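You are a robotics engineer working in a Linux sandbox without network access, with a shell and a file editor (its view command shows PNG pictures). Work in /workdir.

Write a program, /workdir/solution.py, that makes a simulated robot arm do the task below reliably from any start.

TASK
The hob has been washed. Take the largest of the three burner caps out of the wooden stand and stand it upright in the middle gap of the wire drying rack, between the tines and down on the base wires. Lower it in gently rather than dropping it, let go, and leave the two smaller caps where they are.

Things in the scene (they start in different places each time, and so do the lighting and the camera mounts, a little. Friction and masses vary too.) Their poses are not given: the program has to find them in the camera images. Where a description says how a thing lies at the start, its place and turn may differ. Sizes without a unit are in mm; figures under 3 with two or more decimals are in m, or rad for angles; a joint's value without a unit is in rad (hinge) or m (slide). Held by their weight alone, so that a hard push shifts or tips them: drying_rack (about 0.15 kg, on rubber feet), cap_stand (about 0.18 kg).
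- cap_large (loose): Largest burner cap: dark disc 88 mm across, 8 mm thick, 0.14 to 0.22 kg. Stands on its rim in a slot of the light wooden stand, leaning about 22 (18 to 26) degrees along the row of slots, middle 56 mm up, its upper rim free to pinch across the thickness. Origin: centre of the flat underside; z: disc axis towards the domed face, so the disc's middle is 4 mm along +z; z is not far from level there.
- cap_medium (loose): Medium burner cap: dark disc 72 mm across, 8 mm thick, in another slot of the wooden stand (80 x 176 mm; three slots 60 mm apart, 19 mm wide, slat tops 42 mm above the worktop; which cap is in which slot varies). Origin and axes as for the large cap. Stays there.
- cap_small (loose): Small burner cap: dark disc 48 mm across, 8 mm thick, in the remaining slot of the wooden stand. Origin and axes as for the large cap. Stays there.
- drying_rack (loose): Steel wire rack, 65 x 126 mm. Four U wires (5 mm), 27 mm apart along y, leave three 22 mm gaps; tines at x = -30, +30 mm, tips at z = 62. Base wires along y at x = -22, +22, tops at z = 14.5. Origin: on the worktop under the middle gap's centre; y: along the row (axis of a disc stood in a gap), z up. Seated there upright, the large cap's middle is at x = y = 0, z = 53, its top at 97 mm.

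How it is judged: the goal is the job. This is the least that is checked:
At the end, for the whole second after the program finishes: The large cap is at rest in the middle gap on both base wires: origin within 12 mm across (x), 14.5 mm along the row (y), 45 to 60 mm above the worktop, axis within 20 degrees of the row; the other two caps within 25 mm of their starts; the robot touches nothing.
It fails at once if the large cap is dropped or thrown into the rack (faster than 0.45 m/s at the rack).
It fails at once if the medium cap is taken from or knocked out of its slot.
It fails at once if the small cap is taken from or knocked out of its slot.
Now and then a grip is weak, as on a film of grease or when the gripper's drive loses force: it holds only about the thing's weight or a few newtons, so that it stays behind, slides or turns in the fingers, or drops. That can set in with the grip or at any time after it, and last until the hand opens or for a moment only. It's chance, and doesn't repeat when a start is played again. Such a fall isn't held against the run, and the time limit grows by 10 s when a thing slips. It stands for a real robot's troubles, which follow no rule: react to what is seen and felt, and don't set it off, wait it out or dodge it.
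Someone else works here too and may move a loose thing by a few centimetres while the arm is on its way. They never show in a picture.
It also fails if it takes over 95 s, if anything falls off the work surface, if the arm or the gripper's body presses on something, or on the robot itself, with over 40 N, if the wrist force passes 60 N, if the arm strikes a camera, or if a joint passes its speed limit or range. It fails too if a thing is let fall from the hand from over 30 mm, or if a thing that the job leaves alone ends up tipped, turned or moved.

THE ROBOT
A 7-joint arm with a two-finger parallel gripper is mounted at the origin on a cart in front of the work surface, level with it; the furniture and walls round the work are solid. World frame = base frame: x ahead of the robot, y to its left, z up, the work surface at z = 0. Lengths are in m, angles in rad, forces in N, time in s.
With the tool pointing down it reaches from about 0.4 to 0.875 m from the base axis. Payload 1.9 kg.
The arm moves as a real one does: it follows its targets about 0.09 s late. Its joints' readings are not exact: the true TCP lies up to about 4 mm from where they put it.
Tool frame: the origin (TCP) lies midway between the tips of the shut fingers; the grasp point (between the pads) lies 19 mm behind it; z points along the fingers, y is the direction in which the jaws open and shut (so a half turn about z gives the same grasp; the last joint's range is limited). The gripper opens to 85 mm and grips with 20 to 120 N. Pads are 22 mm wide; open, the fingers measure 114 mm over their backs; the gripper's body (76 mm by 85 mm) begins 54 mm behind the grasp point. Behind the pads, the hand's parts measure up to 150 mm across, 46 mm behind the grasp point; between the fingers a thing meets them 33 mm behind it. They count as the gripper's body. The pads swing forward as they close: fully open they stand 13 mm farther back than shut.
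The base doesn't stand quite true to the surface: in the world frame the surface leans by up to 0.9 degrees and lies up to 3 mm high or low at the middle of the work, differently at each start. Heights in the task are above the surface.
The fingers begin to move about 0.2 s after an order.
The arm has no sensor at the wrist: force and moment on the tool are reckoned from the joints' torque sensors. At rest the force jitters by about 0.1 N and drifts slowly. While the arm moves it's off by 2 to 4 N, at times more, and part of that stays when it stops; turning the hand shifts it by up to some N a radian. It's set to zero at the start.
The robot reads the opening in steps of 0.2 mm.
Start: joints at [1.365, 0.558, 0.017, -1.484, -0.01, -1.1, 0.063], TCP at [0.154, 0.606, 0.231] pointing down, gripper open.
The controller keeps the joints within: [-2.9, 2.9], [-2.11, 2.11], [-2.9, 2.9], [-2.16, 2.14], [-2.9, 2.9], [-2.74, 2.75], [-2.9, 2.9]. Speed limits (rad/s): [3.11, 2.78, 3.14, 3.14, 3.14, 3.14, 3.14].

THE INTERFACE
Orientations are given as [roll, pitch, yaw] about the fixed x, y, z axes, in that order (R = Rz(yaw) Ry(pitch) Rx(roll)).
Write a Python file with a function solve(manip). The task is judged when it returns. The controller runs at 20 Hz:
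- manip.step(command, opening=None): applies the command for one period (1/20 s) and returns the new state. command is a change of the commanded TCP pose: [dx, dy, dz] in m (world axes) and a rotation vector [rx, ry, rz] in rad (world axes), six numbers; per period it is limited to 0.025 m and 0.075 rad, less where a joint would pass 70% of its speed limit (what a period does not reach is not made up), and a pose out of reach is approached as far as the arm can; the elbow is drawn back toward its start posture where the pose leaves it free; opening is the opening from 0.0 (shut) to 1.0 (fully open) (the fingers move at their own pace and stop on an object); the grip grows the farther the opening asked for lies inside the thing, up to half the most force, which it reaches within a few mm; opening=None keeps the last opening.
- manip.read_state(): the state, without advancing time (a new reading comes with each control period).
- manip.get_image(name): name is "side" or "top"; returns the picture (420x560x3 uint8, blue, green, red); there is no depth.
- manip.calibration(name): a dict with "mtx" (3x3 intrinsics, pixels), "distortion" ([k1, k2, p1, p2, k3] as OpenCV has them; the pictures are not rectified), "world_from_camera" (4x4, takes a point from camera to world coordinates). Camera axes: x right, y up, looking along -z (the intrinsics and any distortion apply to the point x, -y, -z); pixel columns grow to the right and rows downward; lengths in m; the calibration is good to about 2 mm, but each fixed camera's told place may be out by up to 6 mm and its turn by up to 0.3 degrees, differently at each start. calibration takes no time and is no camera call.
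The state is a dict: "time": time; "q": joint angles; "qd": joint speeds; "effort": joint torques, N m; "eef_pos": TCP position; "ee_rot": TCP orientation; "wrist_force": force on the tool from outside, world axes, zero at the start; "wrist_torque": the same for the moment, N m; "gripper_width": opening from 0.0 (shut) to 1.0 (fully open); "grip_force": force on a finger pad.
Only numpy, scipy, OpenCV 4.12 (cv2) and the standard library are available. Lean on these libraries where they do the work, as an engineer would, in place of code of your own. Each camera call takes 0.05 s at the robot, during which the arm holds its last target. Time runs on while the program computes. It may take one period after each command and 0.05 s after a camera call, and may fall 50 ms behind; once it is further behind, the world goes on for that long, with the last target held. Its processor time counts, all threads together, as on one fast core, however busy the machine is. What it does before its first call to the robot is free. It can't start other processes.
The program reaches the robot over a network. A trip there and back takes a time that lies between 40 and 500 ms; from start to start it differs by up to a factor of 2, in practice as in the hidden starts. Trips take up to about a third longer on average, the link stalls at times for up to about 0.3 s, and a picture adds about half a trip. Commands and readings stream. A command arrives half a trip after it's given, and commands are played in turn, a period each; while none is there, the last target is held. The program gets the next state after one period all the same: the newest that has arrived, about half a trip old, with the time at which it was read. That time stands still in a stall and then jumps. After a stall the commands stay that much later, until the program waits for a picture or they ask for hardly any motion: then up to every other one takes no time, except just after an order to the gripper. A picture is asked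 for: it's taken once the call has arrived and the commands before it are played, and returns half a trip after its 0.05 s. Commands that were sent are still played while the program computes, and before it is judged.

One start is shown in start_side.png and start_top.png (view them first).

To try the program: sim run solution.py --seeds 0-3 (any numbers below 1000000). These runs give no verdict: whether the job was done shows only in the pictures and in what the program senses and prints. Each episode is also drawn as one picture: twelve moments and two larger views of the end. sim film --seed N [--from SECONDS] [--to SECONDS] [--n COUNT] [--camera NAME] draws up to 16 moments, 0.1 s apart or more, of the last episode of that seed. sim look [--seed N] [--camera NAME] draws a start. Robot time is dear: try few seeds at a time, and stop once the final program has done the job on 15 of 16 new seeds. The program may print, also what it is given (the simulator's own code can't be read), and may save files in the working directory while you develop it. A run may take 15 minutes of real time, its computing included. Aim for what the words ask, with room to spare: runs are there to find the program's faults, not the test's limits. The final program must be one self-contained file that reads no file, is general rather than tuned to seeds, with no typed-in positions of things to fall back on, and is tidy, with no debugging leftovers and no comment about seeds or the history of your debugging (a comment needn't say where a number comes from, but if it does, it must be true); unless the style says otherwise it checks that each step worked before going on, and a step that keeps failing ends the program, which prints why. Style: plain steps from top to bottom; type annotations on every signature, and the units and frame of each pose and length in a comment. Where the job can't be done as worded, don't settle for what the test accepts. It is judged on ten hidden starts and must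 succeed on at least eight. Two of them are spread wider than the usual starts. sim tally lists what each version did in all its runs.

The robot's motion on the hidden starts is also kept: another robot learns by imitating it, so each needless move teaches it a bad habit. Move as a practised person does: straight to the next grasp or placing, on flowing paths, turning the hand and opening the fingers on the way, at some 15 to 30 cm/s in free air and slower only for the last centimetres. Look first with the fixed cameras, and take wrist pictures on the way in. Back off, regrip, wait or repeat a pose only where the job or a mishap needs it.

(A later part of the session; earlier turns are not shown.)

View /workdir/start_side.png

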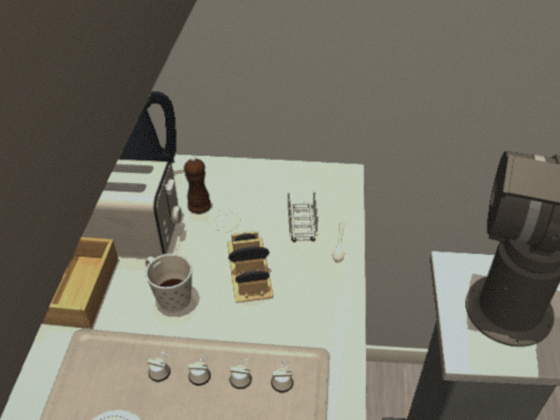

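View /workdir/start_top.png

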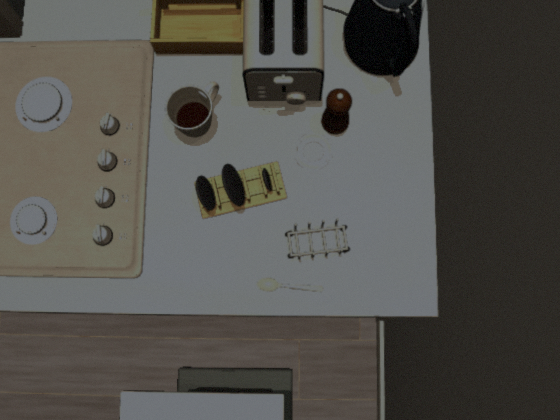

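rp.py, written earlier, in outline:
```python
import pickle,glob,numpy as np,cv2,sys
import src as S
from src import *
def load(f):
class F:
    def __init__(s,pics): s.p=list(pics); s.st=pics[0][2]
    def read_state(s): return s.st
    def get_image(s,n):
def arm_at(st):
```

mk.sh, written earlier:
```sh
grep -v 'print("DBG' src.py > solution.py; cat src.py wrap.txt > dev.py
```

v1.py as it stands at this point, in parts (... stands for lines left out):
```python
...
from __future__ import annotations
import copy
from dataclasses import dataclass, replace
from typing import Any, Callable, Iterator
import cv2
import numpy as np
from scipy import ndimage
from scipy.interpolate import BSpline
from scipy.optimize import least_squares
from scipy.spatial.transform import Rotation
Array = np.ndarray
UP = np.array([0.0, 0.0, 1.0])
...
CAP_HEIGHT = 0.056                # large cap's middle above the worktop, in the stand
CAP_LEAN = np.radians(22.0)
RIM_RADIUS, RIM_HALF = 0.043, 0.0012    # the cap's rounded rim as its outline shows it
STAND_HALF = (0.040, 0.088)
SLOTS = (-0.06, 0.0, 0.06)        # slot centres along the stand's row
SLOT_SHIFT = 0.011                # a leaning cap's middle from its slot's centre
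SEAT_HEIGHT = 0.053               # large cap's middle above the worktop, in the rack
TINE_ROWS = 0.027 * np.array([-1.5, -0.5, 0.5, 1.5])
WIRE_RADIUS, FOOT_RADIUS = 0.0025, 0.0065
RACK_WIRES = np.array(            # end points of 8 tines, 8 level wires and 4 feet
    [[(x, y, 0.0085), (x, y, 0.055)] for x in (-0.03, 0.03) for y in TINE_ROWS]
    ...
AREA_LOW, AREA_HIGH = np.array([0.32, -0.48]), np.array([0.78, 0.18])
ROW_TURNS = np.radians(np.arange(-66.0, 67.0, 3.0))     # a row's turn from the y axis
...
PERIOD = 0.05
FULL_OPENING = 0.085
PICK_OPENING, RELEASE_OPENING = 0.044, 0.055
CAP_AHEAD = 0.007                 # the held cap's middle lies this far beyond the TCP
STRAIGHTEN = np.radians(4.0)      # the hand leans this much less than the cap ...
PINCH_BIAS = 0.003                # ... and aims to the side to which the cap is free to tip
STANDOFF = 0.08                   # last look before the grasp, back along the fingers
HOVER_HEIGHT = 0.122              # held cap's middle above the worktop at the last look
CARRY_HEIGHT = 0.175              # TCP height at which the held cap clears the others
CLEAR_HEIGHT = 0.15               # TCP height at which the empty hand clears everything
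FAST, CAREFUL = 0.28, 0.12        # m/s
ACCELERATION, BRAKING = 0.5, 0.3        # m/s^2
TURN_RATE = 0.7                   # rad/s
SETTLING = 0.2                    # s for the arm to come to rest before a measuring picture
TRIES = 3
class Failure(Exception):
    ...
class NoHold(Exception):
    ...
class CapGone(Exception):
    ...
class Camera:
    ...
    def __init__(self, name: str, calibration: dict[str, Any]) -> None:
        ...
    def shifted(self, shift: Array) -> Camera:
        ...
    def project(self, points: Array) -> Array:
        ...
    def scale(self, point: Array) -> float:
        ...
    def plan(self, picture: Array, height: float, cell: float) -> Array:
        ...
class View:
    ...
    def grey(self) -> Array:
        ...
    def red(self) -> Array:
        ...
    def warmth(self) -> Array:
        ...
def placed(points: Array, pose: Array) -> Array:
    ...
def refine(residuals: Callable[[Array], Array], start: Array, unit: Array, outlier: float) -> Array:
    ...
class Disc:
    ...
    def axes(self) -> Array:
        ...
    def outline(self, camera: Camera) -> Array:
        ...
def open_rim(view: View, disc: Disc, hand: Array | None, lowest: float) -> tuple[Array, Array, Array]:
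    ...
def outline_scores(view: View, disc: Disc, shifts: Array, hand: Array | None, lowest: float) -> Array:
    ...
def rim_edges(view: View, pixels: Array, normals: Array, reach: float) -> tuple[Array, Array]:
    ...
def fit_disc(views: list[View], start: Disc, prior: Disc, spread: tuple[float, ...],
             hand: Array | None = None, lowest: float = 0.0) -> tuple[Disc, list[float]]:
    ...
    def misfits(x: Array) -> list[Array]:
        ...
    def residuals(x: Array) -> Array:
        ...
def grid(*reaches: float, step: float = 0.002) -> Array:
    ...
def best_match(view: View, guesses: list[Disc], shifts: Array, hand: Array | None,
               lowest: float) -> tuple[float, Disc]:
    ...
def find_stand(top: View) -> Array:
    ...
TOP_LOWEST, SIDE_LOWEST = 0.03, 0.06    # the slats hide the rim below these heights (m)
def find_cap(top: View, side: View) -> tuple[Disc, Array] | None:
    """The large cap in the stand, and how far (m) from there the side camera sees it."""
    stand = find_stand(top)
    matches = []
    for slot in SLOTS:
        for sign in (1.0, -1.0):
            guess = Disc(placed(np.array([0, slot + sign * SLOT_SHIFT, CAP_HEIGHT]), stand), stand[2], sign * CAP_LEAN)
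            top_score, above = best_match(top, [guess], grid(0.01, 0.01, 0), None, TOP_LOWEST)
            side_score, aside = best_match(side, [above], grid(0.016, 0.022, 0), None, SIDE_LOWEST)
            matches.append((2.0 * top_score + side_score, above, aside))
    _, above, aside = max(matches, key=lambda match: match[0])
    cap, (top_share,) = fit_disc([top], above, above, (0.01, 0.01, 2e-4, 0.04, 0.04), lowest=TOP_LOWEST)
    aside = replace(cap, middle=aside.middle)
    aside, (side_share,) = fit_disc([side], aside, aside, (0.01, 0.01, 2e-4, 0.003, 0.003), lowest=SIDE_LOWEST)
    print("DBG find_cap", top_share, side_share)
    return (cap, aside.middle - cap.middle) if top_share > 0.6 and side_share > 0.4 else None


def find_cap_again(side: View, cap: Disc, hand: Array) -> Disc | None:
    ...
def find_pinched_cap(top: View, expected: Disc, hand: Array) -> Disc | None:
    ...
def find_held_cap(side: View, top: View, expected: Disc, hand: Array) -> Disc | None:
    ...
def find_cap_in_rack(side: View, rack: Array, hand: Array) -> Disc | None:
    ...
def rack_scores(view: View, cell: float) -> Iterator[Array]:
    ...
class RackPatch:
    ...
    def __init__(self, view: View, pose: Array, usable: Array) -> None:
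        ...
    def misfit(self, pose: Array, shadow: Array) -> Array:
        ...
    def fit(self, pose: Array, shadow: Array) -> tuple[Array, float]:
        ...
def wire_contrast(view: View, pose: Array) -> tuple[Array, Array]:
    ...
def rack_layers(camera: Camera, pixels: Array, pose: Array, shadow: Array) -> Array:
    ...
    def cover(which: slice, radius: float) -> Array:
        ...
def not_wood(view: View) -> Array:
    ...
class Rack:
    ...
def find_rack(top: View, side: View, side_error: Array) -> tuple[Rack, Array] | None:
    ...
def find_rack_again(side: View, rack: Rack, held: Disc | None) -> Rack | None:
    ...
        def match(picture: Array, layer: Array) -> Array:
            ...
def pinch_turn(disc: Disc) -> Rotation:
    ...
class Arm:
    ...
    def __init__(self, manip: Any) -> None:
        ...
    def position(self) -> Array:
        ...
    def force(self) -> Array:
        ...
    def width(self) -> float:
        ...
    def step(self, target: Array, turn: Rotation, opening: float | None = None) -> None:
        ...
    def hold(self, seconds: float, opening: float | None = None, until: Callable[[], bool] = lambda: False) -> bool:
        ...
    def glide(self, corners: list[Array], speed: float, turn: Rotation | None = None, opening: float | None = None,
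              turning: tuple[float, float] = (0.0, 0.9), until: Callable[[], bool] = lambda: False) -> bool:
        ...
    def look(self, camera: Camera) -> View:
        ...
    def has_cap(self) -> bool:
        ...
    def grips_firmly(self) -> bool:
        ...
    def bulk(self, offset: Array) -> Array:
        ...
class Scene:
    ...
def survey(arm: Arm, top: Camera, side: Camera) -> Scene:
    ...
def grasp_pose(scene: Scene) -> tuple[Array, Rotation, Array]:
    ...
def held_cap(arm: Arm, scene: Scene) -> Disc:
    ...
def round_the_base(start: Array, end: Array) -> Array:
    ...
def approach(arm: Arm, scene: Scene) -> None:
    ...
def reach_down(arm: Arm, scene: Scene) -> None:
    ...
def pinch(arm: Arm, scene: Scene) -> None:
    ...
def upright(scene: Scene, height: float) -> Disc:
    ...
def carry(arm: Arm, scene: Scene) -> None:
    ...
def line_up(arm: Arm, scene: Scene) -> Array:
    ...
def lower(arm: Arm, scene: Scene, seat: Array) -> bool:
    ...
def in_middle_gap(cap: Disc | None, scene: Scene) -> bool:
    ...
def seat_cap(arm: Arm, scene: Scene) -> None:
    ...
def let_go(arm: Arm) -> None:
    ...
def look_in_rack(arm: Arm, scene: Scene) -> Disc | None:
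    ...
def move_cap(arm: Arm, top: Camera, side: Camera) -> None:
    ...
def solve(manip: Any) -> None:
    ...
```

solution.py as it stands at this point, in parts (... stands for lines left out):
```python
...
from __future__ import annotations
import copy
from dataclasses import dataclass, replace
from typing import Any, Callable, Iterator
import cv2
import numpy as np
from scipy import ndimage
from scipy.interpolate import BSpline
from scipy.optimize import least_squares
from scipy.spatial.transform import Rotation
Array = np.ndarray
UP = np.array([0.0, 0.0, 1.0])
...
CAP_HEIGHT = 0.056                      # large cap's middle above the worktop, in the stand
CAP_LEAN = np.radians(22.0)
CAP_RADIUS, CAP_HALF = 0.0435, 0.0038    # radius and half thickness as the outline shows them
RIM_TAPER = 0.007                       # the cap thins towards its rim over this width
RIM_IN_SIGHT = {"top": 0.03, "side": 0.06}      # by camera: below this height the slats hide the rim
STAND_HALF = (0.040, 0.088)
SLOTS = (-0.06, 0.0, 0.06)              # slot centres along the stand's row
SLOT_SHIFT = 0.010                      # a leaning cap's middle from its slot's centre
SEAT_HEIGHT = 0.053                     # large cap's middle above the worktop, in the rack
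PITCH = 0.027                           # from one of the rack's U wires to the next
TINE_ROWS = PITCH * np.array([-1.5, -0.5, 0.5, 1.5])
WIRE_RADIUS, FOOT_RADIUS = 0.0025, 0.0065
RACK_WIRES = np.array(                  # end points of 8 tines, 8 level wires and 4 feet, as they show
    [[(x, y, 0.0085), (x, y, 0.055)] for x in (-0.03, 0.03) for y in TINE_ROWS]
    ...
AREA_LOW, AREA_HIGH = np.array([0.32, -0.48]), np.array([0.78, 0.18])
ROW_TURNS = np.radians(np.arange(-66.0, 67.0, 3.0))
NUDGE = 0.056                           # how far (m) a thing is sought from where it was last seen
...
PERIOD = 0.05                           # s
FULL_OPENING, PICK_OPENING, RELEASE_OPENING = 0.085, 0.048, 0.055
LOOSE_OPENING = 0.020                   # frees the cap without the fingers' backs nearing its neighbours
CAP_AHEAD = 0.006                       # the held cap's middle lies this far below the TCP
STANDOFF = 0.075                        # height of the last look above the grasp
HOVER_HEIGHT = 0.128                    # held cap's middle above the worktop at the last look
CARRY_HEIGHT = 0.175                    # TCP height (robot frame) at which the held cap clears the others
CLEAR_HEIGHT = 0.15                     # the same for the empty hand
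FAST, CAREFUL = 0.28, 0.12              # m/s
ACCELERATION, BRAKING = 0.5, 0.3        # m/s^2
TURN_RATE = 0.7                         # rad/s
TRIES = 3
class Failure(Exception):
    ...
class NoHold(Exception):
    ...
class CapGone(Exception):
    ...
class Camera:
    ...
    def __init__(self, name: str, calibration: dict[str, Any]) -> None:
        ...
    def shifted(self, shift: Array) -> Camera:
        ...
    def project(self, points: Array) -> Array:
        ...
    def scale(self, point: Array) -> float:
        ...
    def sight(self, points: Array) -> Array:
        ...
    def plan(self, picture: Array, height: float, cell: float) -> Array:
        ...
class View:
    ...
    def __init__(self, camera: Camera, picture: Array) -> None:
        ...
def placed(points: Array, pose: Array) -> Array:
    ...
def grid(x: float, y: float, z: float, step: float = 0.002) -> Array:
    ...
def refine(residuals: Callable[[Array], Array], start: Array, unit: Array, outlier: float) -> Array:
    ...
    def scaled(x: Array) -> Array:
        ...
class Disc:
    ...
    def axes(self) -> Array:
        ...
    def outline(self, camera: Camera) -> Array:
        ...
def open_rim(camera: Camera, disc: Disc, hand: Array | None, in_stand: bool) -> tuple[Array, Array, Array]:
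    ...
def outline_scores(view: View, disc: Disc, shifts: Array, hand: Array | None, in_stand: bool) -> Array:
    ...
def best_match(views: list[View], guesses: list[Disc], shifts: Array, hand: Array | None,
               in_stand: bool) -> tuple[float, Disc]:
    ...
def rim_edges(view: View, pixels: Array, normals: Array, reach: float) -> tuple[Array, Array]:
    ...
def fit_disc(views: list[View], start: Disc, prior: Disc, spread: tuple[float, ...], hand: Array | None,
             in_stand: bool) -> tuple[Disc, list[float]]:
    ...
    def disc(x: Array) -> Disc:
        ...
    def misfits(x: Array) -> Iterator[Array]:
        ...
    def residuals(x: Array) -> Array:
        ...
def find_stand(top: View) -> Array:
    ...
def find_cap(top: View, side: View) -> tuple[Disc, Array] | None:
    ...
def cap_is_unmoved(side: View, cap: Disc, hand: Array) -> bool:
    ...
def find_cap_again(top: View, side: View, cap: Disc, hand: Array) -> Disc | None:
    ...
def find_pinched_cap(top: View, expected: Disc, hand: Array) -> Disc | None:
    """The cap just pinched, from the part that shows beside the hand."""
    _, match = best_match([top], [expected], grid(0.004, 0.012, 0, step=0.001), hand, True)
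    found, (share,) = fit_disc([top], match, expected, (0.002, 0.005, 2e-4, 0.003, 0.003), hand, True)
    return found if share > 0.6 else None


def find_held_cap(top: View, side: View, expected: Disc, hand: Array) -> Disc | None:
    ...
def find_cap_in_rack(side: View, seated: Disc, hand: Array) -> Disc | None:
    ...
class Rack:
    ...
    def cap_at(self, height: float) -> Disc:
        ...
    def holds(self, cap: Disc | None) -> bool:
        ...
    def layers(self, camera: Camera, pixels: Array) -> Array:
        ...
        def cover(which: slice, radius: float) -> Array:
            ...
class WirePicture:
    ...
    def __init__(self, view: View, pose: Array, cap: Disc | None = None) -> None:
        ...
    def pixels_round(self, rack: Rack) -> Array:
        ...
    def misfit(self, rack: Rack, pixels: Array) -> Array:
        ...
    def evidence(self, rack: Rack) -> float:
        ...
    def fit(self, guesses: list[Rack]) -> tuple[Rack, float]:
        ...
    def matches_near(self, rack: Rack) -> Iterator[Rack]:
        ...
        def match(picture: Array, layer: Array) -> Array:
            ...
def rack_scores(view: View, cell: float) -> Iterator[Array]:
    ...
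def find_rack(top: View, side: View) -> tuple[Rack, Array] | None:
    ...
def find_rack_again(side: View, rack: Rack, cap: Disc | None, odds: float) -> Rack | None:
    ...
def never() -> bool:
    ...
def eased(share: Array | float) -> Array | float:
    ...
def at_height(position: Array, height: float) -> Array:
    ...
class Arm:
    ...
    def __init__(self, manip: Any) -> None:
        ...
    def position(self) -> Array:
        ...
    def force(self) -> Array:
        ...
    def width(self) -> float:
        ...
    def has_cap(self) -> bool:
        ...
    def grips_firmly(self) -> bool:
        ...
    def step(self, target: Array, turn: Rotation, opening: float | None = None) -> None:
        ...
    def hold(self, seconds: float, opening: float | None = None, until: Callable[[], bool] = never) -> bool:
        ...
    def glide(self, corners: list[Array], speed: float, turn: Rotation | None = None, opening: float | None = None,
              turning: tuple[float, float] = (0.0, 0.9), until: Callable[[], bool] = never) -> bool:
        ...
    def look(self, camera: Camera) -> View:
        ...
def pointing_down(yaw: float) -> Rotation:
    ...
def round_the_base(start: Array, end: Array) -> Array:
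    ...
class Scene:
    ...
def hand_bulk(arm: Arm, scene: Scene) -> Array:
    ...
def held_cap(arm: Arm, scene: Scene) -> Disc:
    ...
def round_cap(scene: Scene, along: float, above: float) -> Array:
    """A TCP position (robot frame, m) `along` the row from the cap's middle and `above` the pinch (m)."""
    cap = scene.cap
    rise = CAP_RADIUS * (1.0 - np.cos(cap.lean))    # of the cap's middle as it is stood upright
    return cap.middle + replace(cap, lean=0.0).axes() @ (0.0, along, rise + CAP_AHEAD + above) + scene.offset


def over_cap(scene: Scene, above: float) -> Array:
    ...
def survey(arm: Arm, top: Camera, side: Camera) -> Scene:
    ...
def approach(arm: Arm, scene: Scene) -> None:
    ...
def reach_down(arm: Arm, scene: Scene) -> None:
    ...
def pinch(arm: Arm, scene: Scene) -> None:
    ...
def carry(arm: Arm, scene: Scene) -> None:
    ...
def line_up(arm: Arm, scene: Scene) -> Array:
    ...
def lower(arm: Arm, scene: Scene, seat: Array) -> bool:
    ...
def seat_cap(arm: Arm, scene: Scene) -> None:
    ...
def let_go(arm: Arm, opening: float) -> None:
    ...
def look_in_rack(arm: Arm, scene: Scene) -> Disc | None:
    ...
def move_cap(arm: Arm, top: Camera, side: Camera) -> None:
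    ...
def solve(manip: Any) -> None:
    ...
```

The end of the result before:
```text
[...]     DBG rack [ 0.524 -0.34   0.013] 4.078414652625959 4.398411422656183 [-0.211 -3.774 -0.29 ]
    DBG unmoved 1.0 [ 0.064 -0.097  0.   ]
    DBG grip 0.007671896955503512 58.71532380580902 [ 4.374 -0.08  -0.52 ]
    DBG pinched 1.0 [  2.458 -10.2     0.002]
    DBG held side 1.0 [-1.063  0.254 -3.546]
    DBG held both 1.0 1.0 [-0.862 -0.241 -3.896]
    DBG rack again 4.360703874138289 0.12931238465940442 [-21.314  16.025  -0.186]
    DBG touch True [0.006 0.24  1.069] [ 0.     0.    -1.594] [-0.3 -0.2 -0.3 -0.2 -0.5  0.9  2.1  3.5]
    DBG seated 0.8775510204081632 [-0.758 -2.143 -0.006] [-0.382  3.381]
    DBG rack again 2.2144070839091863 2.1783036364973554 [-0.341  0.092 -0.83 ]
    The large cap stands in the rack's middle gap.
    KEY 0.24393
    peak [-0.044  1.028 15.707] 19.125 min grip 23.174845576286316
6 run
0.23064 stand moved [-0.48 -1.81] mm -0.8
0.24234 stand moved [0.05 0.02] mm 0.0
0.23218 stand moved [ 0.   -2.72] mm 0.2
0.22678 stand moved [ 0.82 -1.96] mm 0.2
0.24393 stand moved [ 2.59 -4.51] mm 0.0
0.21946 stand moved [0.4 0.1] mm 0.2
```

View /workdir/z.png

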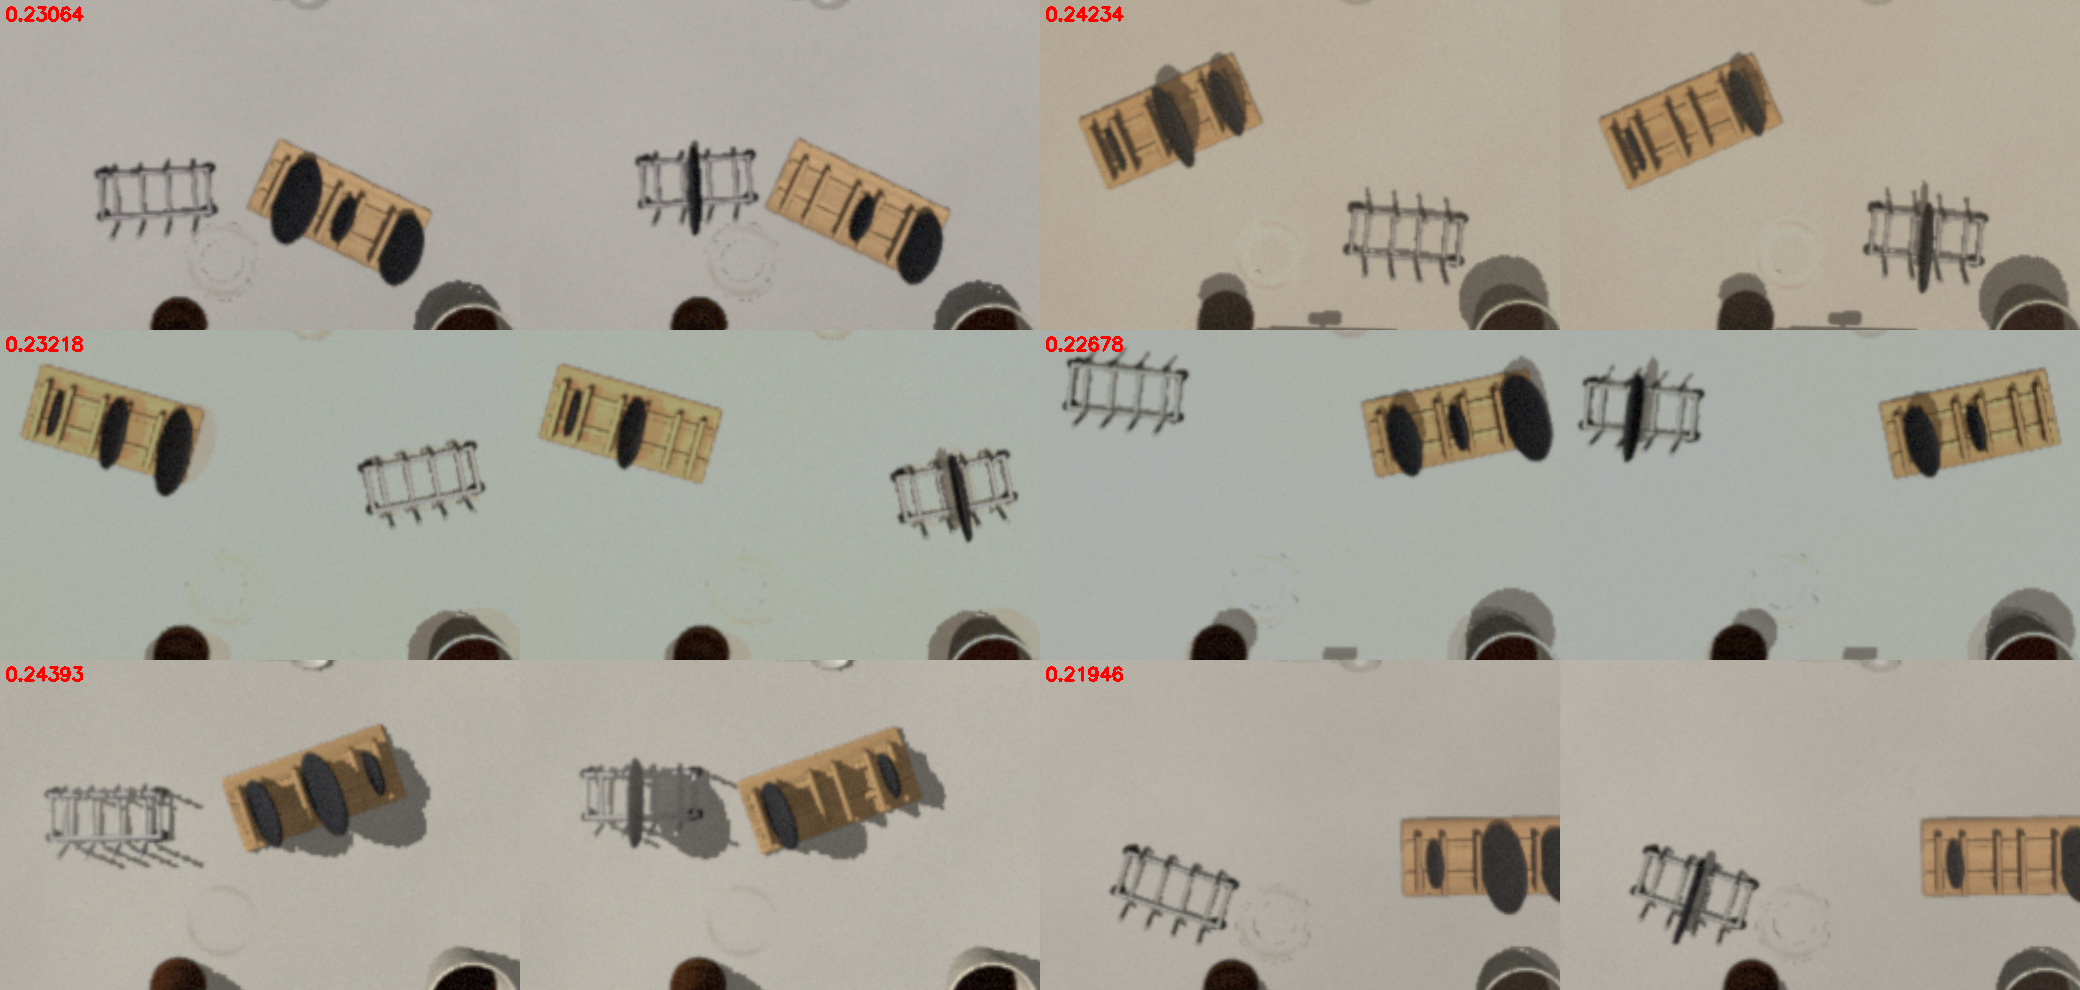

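```bash
cd /workdir; cat > fin.py <<'E'
from rp import *
S.print=lambda *a:None; cv2.setNumThreads(1); T=[]
for f in sorted(glob.glob('data/h_*'),key=lambda f:f[-14:])[-int(sys.argv[1]):]:
    L,cal,pics=load(f); C={n:Camera(n,cal[n]) for n in cal}; sc=survey(Arm(F(pics)),C['top'],C['side'])
    t,s=View(C['top'],pics[-2][1]),View(sc.side_at_rack,pics[-1][1])
    i=[k for k in range(3,len(pics)) if pics[k][0]=='side'][0]
    r=find_rack_again(View(sc.side_at_rack,pics[i][1]),sc.rack,held_cap(arm_at(pics[i][2]),sc),1.03)
    c=find_cap_in_rack(s,r.cap_at(.053),None)
    r2,_=WirePicture(t,r.pose,c).fit([r]); seat=r2.cap_at(.053)
    _,m=best_match([t],[replace(c,lean=l) for l in np.radians(np.arange(-16,17,2))],grid(.004,.008,0,.001),None,False)
    b,sh=fit_disc([t,s],m,seat,(.01,.01,.01,.1,.3),None,False)
    print(f[7:14],'rack top-vs-used',(r2.pose-r.pose)*[1e3,1e3,57],'cap',seat.axes().T@(b.middle-seat.middle)*1e3,np.degrees([b.yaw-seat.yaw,b.lean]),np.round(sh,2))
    T.append(np.vstack([tile(t,[b],k=4),tile(s,[b],k=4)]))
cv2.imwrite('z.png',np.hstack(T[-6:]))
E
python3 fin.py 14
```

View /workdir/z.png

```text
0.24234 rack top-vs-used [ 0.06  0.05 -0.06] cap [-0.63 -2.28  0.23] [0.02 0.71] [0.92 0.9 ]
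Traceback (most recent call last):
  File "/workdir/fin.py", line 13, in <module>
    T.append(np.vstack([tile(t,[b],k=4),tile(s,[b],k=4)]))
                        ~~~~^^^^^^^^^^^
  File "/workdir/rp.py", line 18, in tile
    im=cv2.getRectSubPix(view.picture,(2*h,2*h),tuple(m+h-.5)); im=(255*(im/255.)**.6).astype(np.uint8)
                         ^^^^^^^^^^^^
AttributeError: 'View' object has no attribute 'picture'
```

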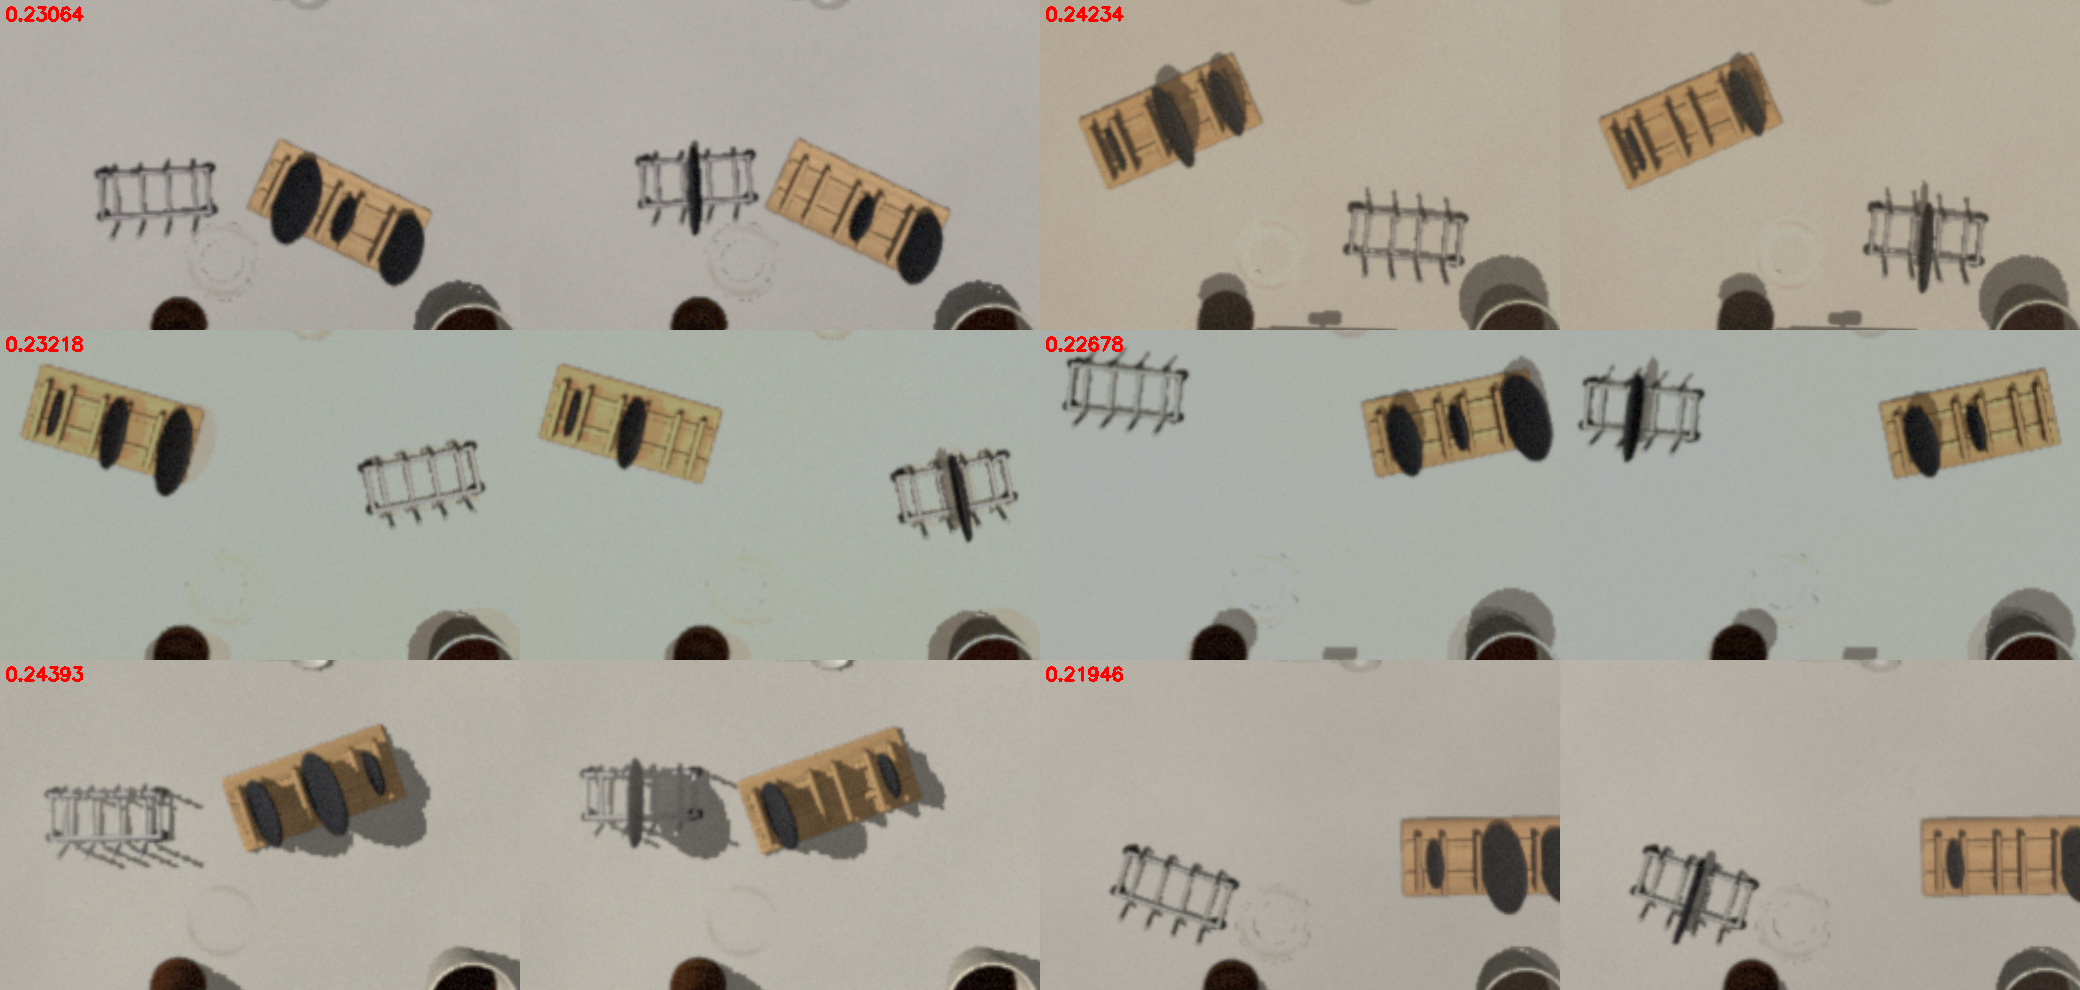

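```bash
cd /workdir; sed -i '/T.append/d;/imwrite/d' fin.py; python3 fin.py 14
```

```text
0.24234 rack top-vs-used [ 0.06  0.05 -0.06] cap [-0.63 -2.28  0.23] [0.02 0.71] [0.92 0.9 ]
0.23218 rack top-vs-used [-0.28 -0.53  0.18] cap [ 0.21  0.96 -0.13] [-0.28  1.17] [1.   0.96]
0.22678 rack top-vs-used [3.79 0.07 0.41] cap [15.97 -2.25  1.79] [-0.03  3.44] [0.85 0.84]
0.20353 rack top-vs-used [-0.25  0.29 -0.05] cap [-1.52 -1.06  0.56] [-0.85  3.37] [0.91 0.9 ]
0.21946 rack top-vs-used [-0.11 -0.08  0.07] cap [-1.35  2.04  0.75] [-0.82  2.19] [0.89 0.9 ]
0.24393 rack top-vs-used [-0.05 -0.24 -0.07] cap [-0.74 -0.38  0.64] [-0.12  1.66] [0.94 0.88]
0.23064 rack top-vs-used [-4.12  0.15  0.03] cap [-0.6   1.51  0.09] [-0.72  1.41] [1.   0.92]
0.26728 rack top-vs-used [ 0.01  0.02 -0.  ] cap [ 1.17  2.46 -7.04] [  1.84 -19.6 ] [1.   0.34]
0.23064 rack top-vs-used [-0.45 -1.13  0.5 ] cap [-0.56  1.64  0.44] [-0.95  1.31] [0.9  0.92]
0.24234 rack top-vs-used [ 0.02 -0.01 -0.04] cap [-0.52 -3.58 -0.26] [ 0.16 -0.34] [0.98 0.9 ]
0.23218 rack top-vs-used [-0.33 -0.39  0.25] cap [ 0.17  0.49 -0.22] [-0.62  0.76] [1.   0.96]
0.22678 rack top-vs-used [-0.36  0.22 -0.27] cap [-0.53 -0.24  2.36] [0.17 4.61] [0.77 0.86]
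0.24393 rack top-vs-used [-0.11 -0.28 -0.09] cap [-0.61  0.01  0.41] [-0.23  1.28] [0.94 0.9 ]
0.21946 rack top-vs-used [-0.06 -0.03  0.02] cap [-1.59 -0.    1.01] [-1.6  2.8] [0.76 0.9 ]
```

```bash
cd /workdir; python3 - <<'E'
s=open('src.py').read()
def sub(a,b):
    global s
    assert s.count(a)==1,a
    s=s.replace(a,b)
sub('''    rise = CAP_RADIUS * (1.0 - np.cos(cap.lean))    # of the cap's middle as it is stood upright
''','')
sub("rise + CAP_AHEAD + above","CAP_AHEAD + above")
sub("grid(0.004, 0.012, 0, step=0.001)","grid(0.006, 0.016, 0, step=0.001)")
sub("(0.002, 0.005, 2e-4, 0.003, 0.003), hand, True)","(0.004, 0.008, 2e-4, 0.003, 0.003), hand, True)")
open('src.py','w').write(s)
E
sh mk.sh
cat > inj.txt <<'E'

_s0=solve
def solve(manip):
    global carry,lower,approach
    key='%.5f'%manip.calibration('top')['world_from_camera'][0][3]
    fault={'0.25012':'behind','0.26634':'slide','0.26363':'droplow','0.22654':'tine','0.24870':'standmoved','0.24139':'wronggap'}[key]; print('FAULT',fault)
    plan={}; n=[0]; done=[]
    class M:
        def __getattr__(s,k): return getattr(manip,k)
        def step(s,c,o=None):
            n[0]+=1
            return manip.step(c,plan.get(n[0],o))
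    c0,l0,a0=carry,lower,approach
    def carry(arm,sc):
        if not done and fault=='behind': done.append(1); plan[n[0]+3]=9.5/85; plan[n[0]+18]=0.
        if not done and fault=='slide': done.append(1); plan[n[0]+25]=8.8/85; plan[n[0]+26]=0.
        c0(arm,sc)
    def lower(arm,sc,seat):
        row=sc.rack.cap_at(0).axes()[:,1]
        if not done and fault=='droplow': done.append(1); plan[n[0]+35]=10/85; plan[n[0]+42]=0.
        if not done and fault=='tine': done.append(1); seat=seat+.0135*row
        if not done and fault=='wronggap': done.append(1); seat=seat+.027*row
        return l0(arm,sc,seat)
    def approach(arm,sc):
        if not done and fault=='standmoved': done.append(1); sc.cap=replace(sc.cap,middle=sc.cap.middle+[.02,-.022,0],yaw=sc.cap.yaw+.1)
        a0(arm,sc)
    _s0(M())
E
cat src.py inj.txt wrap.txt > dev3.py; sim run dev3.py --seeds 0,1,4,5,6,7 | grep -v -e 'DBG find_cap' -e 'DBG rack \['
```

```text
seed 0: ran (34.37 s, 1.28 s of it while the program computed)
  peaks (forces smoothed over 0.04 s; joint_speed as a share of its limit): {'wrist_N': 21.81, 'joint_speed': 0.31}
  printed:
    FAULT behind
    DBG unmoved 1.0 [ 0.736 -0.487  0.002]
    The grip is weak; gripping again.
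    DBG grip 0.007671896955503512 58.3352655172348 [ 3.275 -2.504  0.221]
    DBG pinched 1.0 [ 1.948 -1.848  0.001]
    Going back for the cap: the cap slipped out of the fingers.
    DBG unmoved 0.24242424242424243 [  5.08  -15.646   0.007]
    DBG again [1.0, 0.8275862068965517] [ 3.044 -9.879 10.743] [-4.924 13.407]
    DBG grip 0.007297658079625293 58.536513447761536 [ 3.706 -1.603  5.41 ]
    DBG pinched 1.0 [-0.539  1.297 -0.001]
    DBG held side 0.9423076923076923 [  3.475   0.535 -13.826]
    DBG held both 1.0 0.9423076923076923 [  3.1     2.599 -11.527]
    DBG rack again 2.8528537681841115 2.803825379963149 [ 0.188 -0.103  0.081]
    DBG touch True [0.076 0.32  1.372] [ 0.     0.    -1.748] [-1.8 -1.8 -1.7 -1.6 -1.5 -0.2  1.1  3. ]
    DBG seated 0.9795918367346939 [-0.815 -1.798  0.002] [-0.149  0.241]
    DBG rack again 3.0475627853188 3.058542723354115 [ 0.292 -0.473  0.362]
    The large cap stands in the rack's middle gap.
    KEY 0.25012
    peak [-2.36  -3.572 21.307] 30.85 min grip 58.290454745292664
seed 1: ran (22.87 s, 1.13 s of it while the program computed)
  peaks (forces smoothed over 0.04 s; joint_speed as a share of its limit): {'wrist_N': 18.15, 'joint_speed': 0.2}
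  printed:
    FAULT slide
    DBG unmoved 1.0 [ 0.09  -0.166 -0.   ]
    DBG grip 0.007671896955503512 58.29322636127472 [-3.6    0.651 -0.772]
    DBG pinched 1.0 [0.509 2.304 0.   ]
    DBG held side 1.0 [-2.79   0.292 -9.699]
    DBG held both 0.8461538461538461 1.0 [ -2.265  -1.928 -11.411]
    DBG rack again 4.369187608709618 4.336896024085104 [-0.101 -0.189 -0.262]
    DBG touch True [ 0.389  0.259 -0.565] [-0.    -0.    -3.491] [-0.1 -0.1 -0.2  0.1  0.3  1.1  1.1  2.8]
    DBG seated 0.9183673469387755 [ 0.36   0.102 -0.002] [0.049 0.286]
    DBG rack again 2.4834966666553635 2.5017178065596872 [ 0.191 -0.773 -0.11 ]
    The large cap stands in the rack's middle gap.
    KEY 0.26634
    peak [-6.169  1.764 19.041] 19.2 min grip 2.942233644425869
seed 4: ran (23.9 s, 1.27 s of it while the program computed)
  peaks (forces smoothed over 0.04 s; joint_speed as a share of its limit): {'wrist_N': 34.78, 'joint_speed': 0.2}
  printed:
    FAULT droplow
    DBG unmoved 1.0 [-0.167 -0.566  0.002]
    The grip is weak; gripping again.
    DBG grip 0.007671896955503512 58.34198355674744 [1.364 5.631 1.869]
    DBG pinched 1.0 [ 1.479 -3.014  0.001]
    DBG held side 1.0 [-0.029  0.278 -3.445]
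    DBG held both 1.0 1.0 [-0.083  0.901 -2.718]
    DBG rack again 3.9276938911270314 3.907914322564763 [-0.163  0.155  0.536]
    DBG touch True [0.224 0.602 8.858] [-0.    0.    5.24] [1.3 1.4 1.2 0.8 1.1 1.  1.1 7.3]
    DBG seated 0.9591836734693877 [-0.98   0.717  0.002] [-0.002  2.252]
    DBG rack again 3.0627367174998543 2.939666695774381 [ 0.024 -0.136  1.071]
    The large cap stands in the rack's middle gap.
    KEY 0.26363
    peak [-4.771  4.244 36.008] 20.175 min grip 15.208889544010162
seed 5: stopped at 17.91 s: the force at the wrist passed 60 N (17.91 s, 0.72 s of it while the program computed)
  peaks (forces smoothed over 0.04 s; joint_speed as a share of its limit): {'wrist_N': 60.43, 'joint_speed': 0.27}
  printed:
    FAULT tine
    DBG unmoved 1.0 [-0.708  0.479 -0.002]
    DBG grip 0.007671896955503512 58.33773493766785 [ 4.445 -1.969  0.75 ]
    DBG pinched 1.0 [ 0.413 -1.714  0.   ]
    DBG held side 0.9454545454545454 [-2.751 -0.454  4.358]
    DBG held both 0.9615384615384616 0.9464285714285714 [-3.012  2.329  6.416]
    DBG rack again 5.2431341379974326 5.161173168112122 [ 0.054 -0.924  0.77 ]
    DBG touch True [ 0.293  0.348 44.239] [ 0.     0.    28.224] [-1.3 -0.8 -0.9 -1.  -0.6 -1.3 -1.2  3.8]
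seed 6: ran (23.56 s, 0.97 s of it while the program computed)
  peaks (forces smoothed over 0.04 s; joint_speed as a share of its limit): {'wrist_N': 16.32, 'joint_speed': 0.18}
  printed:
    FAULT standmoved
    DBG unmoved 0.0 [0. 0. 0.]
    DBG again [1.0, 1.0] [-19.905  22.07    0.512] [-5.652 21.601]
    DBG grip 0.007671896955503512 58.43916893005371 [ 1.637 -4.093  7.031]
    DBG pinched 0.9473684210526315 [-2.52  -3.612 -0.001]
    DBG held side 1.0 [-0.334  0.164 -2.039]
    DBG held both 1.0 1.0 [-0.554  1.075 -1.113]
    DBG rack again 4.411122177599202 4.409703722240603 [-0.024 -0.412  0.002]
    DBG touch True [0.068 0.448 0.614] [-0.     0.    -2.008] [-0.9 -0.9 -0.9 -0.8 -0.6 -0.6  0.1  2.8]
    DBG seated 0.9183673469387755 [-0.303 -0.931 -0.004] [0.406 3.334]
    DBG rack again 3.516421027330904 3.521090669504466 [ 0.046 -0.295  0.174]
    The large cap stands in the rack's middle gap.
    KEY 0.24870
    peak [-1.979 -1.641 17.823] 19.8583 min grip 20.514892637729645
seed 7: ran (39.23 s, 1.59 s of it while the program computed)
  peaks (forces smoothed over 0.04 s; joint_speed as a share of its limit): {'wrist_N': 20.5, 'joint_speed': 0.21}
  printed:
    FAULT wronggap
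    DBG unmoved 1.0 [-0.079 -0.368  0.   ]
    DBG grip 0.007671896955503512 58.33528161048889 [-1.039 -2.575  0.956]
    DBG pinched 1.0 [ 0.069 -0.666 -0.   ]
    DBG held side 0.9824561403508771 [-1.309 -0.344  4.562]
    DBG held both 1.0 0.9824561403508771 [-1.319 -1.875  3.394]
    DBG rack again 4.263534715699465 4.223704424485662 [0.057 1.237 0.286]
    DBG touch True [-0.046  0.345  0.259] [ 0.     0.    -2.388] [-1.7 -1.7 -1.8 -2.1 -1.4  0.2  0.9  2.8]
    DBG seated 0.9183673469387755 [-0.519 25.962 -0.006] [0.332 2.14 ]
    DBG rack again 2.3029092052387314 2.28745184103691 [0.023 0.27  0.03 ]
    The cap stands in the wrong gap; taking it out again.
    DBG unmoved 0.9393939393939394 [-0.312  0.325 -0.001]
    DBG grip 0.007671896955503512 58.381558656692505 [-0.439 -2.192  3.239]
    DBG pinched 0.7857142857142857 [ 1.241 -2.008  0.   ]
    DBG held side 1.0 [-1.704  0.016 -0.47 ]
    DBG held both 1.0 1.0 [-1.728 -0.108 -0.581]
    DBG rack again 4.1526257310223125 4.103386476207592 [0.021 1.375 0.389]
    DBG touch True [ 0.055  0.321 -0.094] [-0.    -0.    -2.679] [-1.3 -1.2 -1.4 -1.2 -1.2 -1.2 -0.2  2.1]
    DBG seated 0.9183673469387755 [-0.512  0.376 -0.003] [-0.384 -0.357]
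    DBG rack again 1.4911506253205964 1.4738138852488065 [-1.22   0.673 -1.461]
    The large cap stands in the rack's middle gap.
    KEY 0.24139
    peak [-3.555 -0.786 21.005] 35.4167 min grip 58.28399419784546
seed 0 drawn, picture: /workdir/pics/film_54_0.png
seed 1 drawn, picture: /workdir/pics/film_54_1.png
seed 4 drawn, picture: /workdir/pics/film_54_4.png
seed 5 drawn, picture: /workdir/pics/film_54_5.png
seed 6 drawn, picture: /workdir/pics/film_54_6.png
seed 7 drawn, picture: /workdir/pics/film_54_7.png
6 run
```

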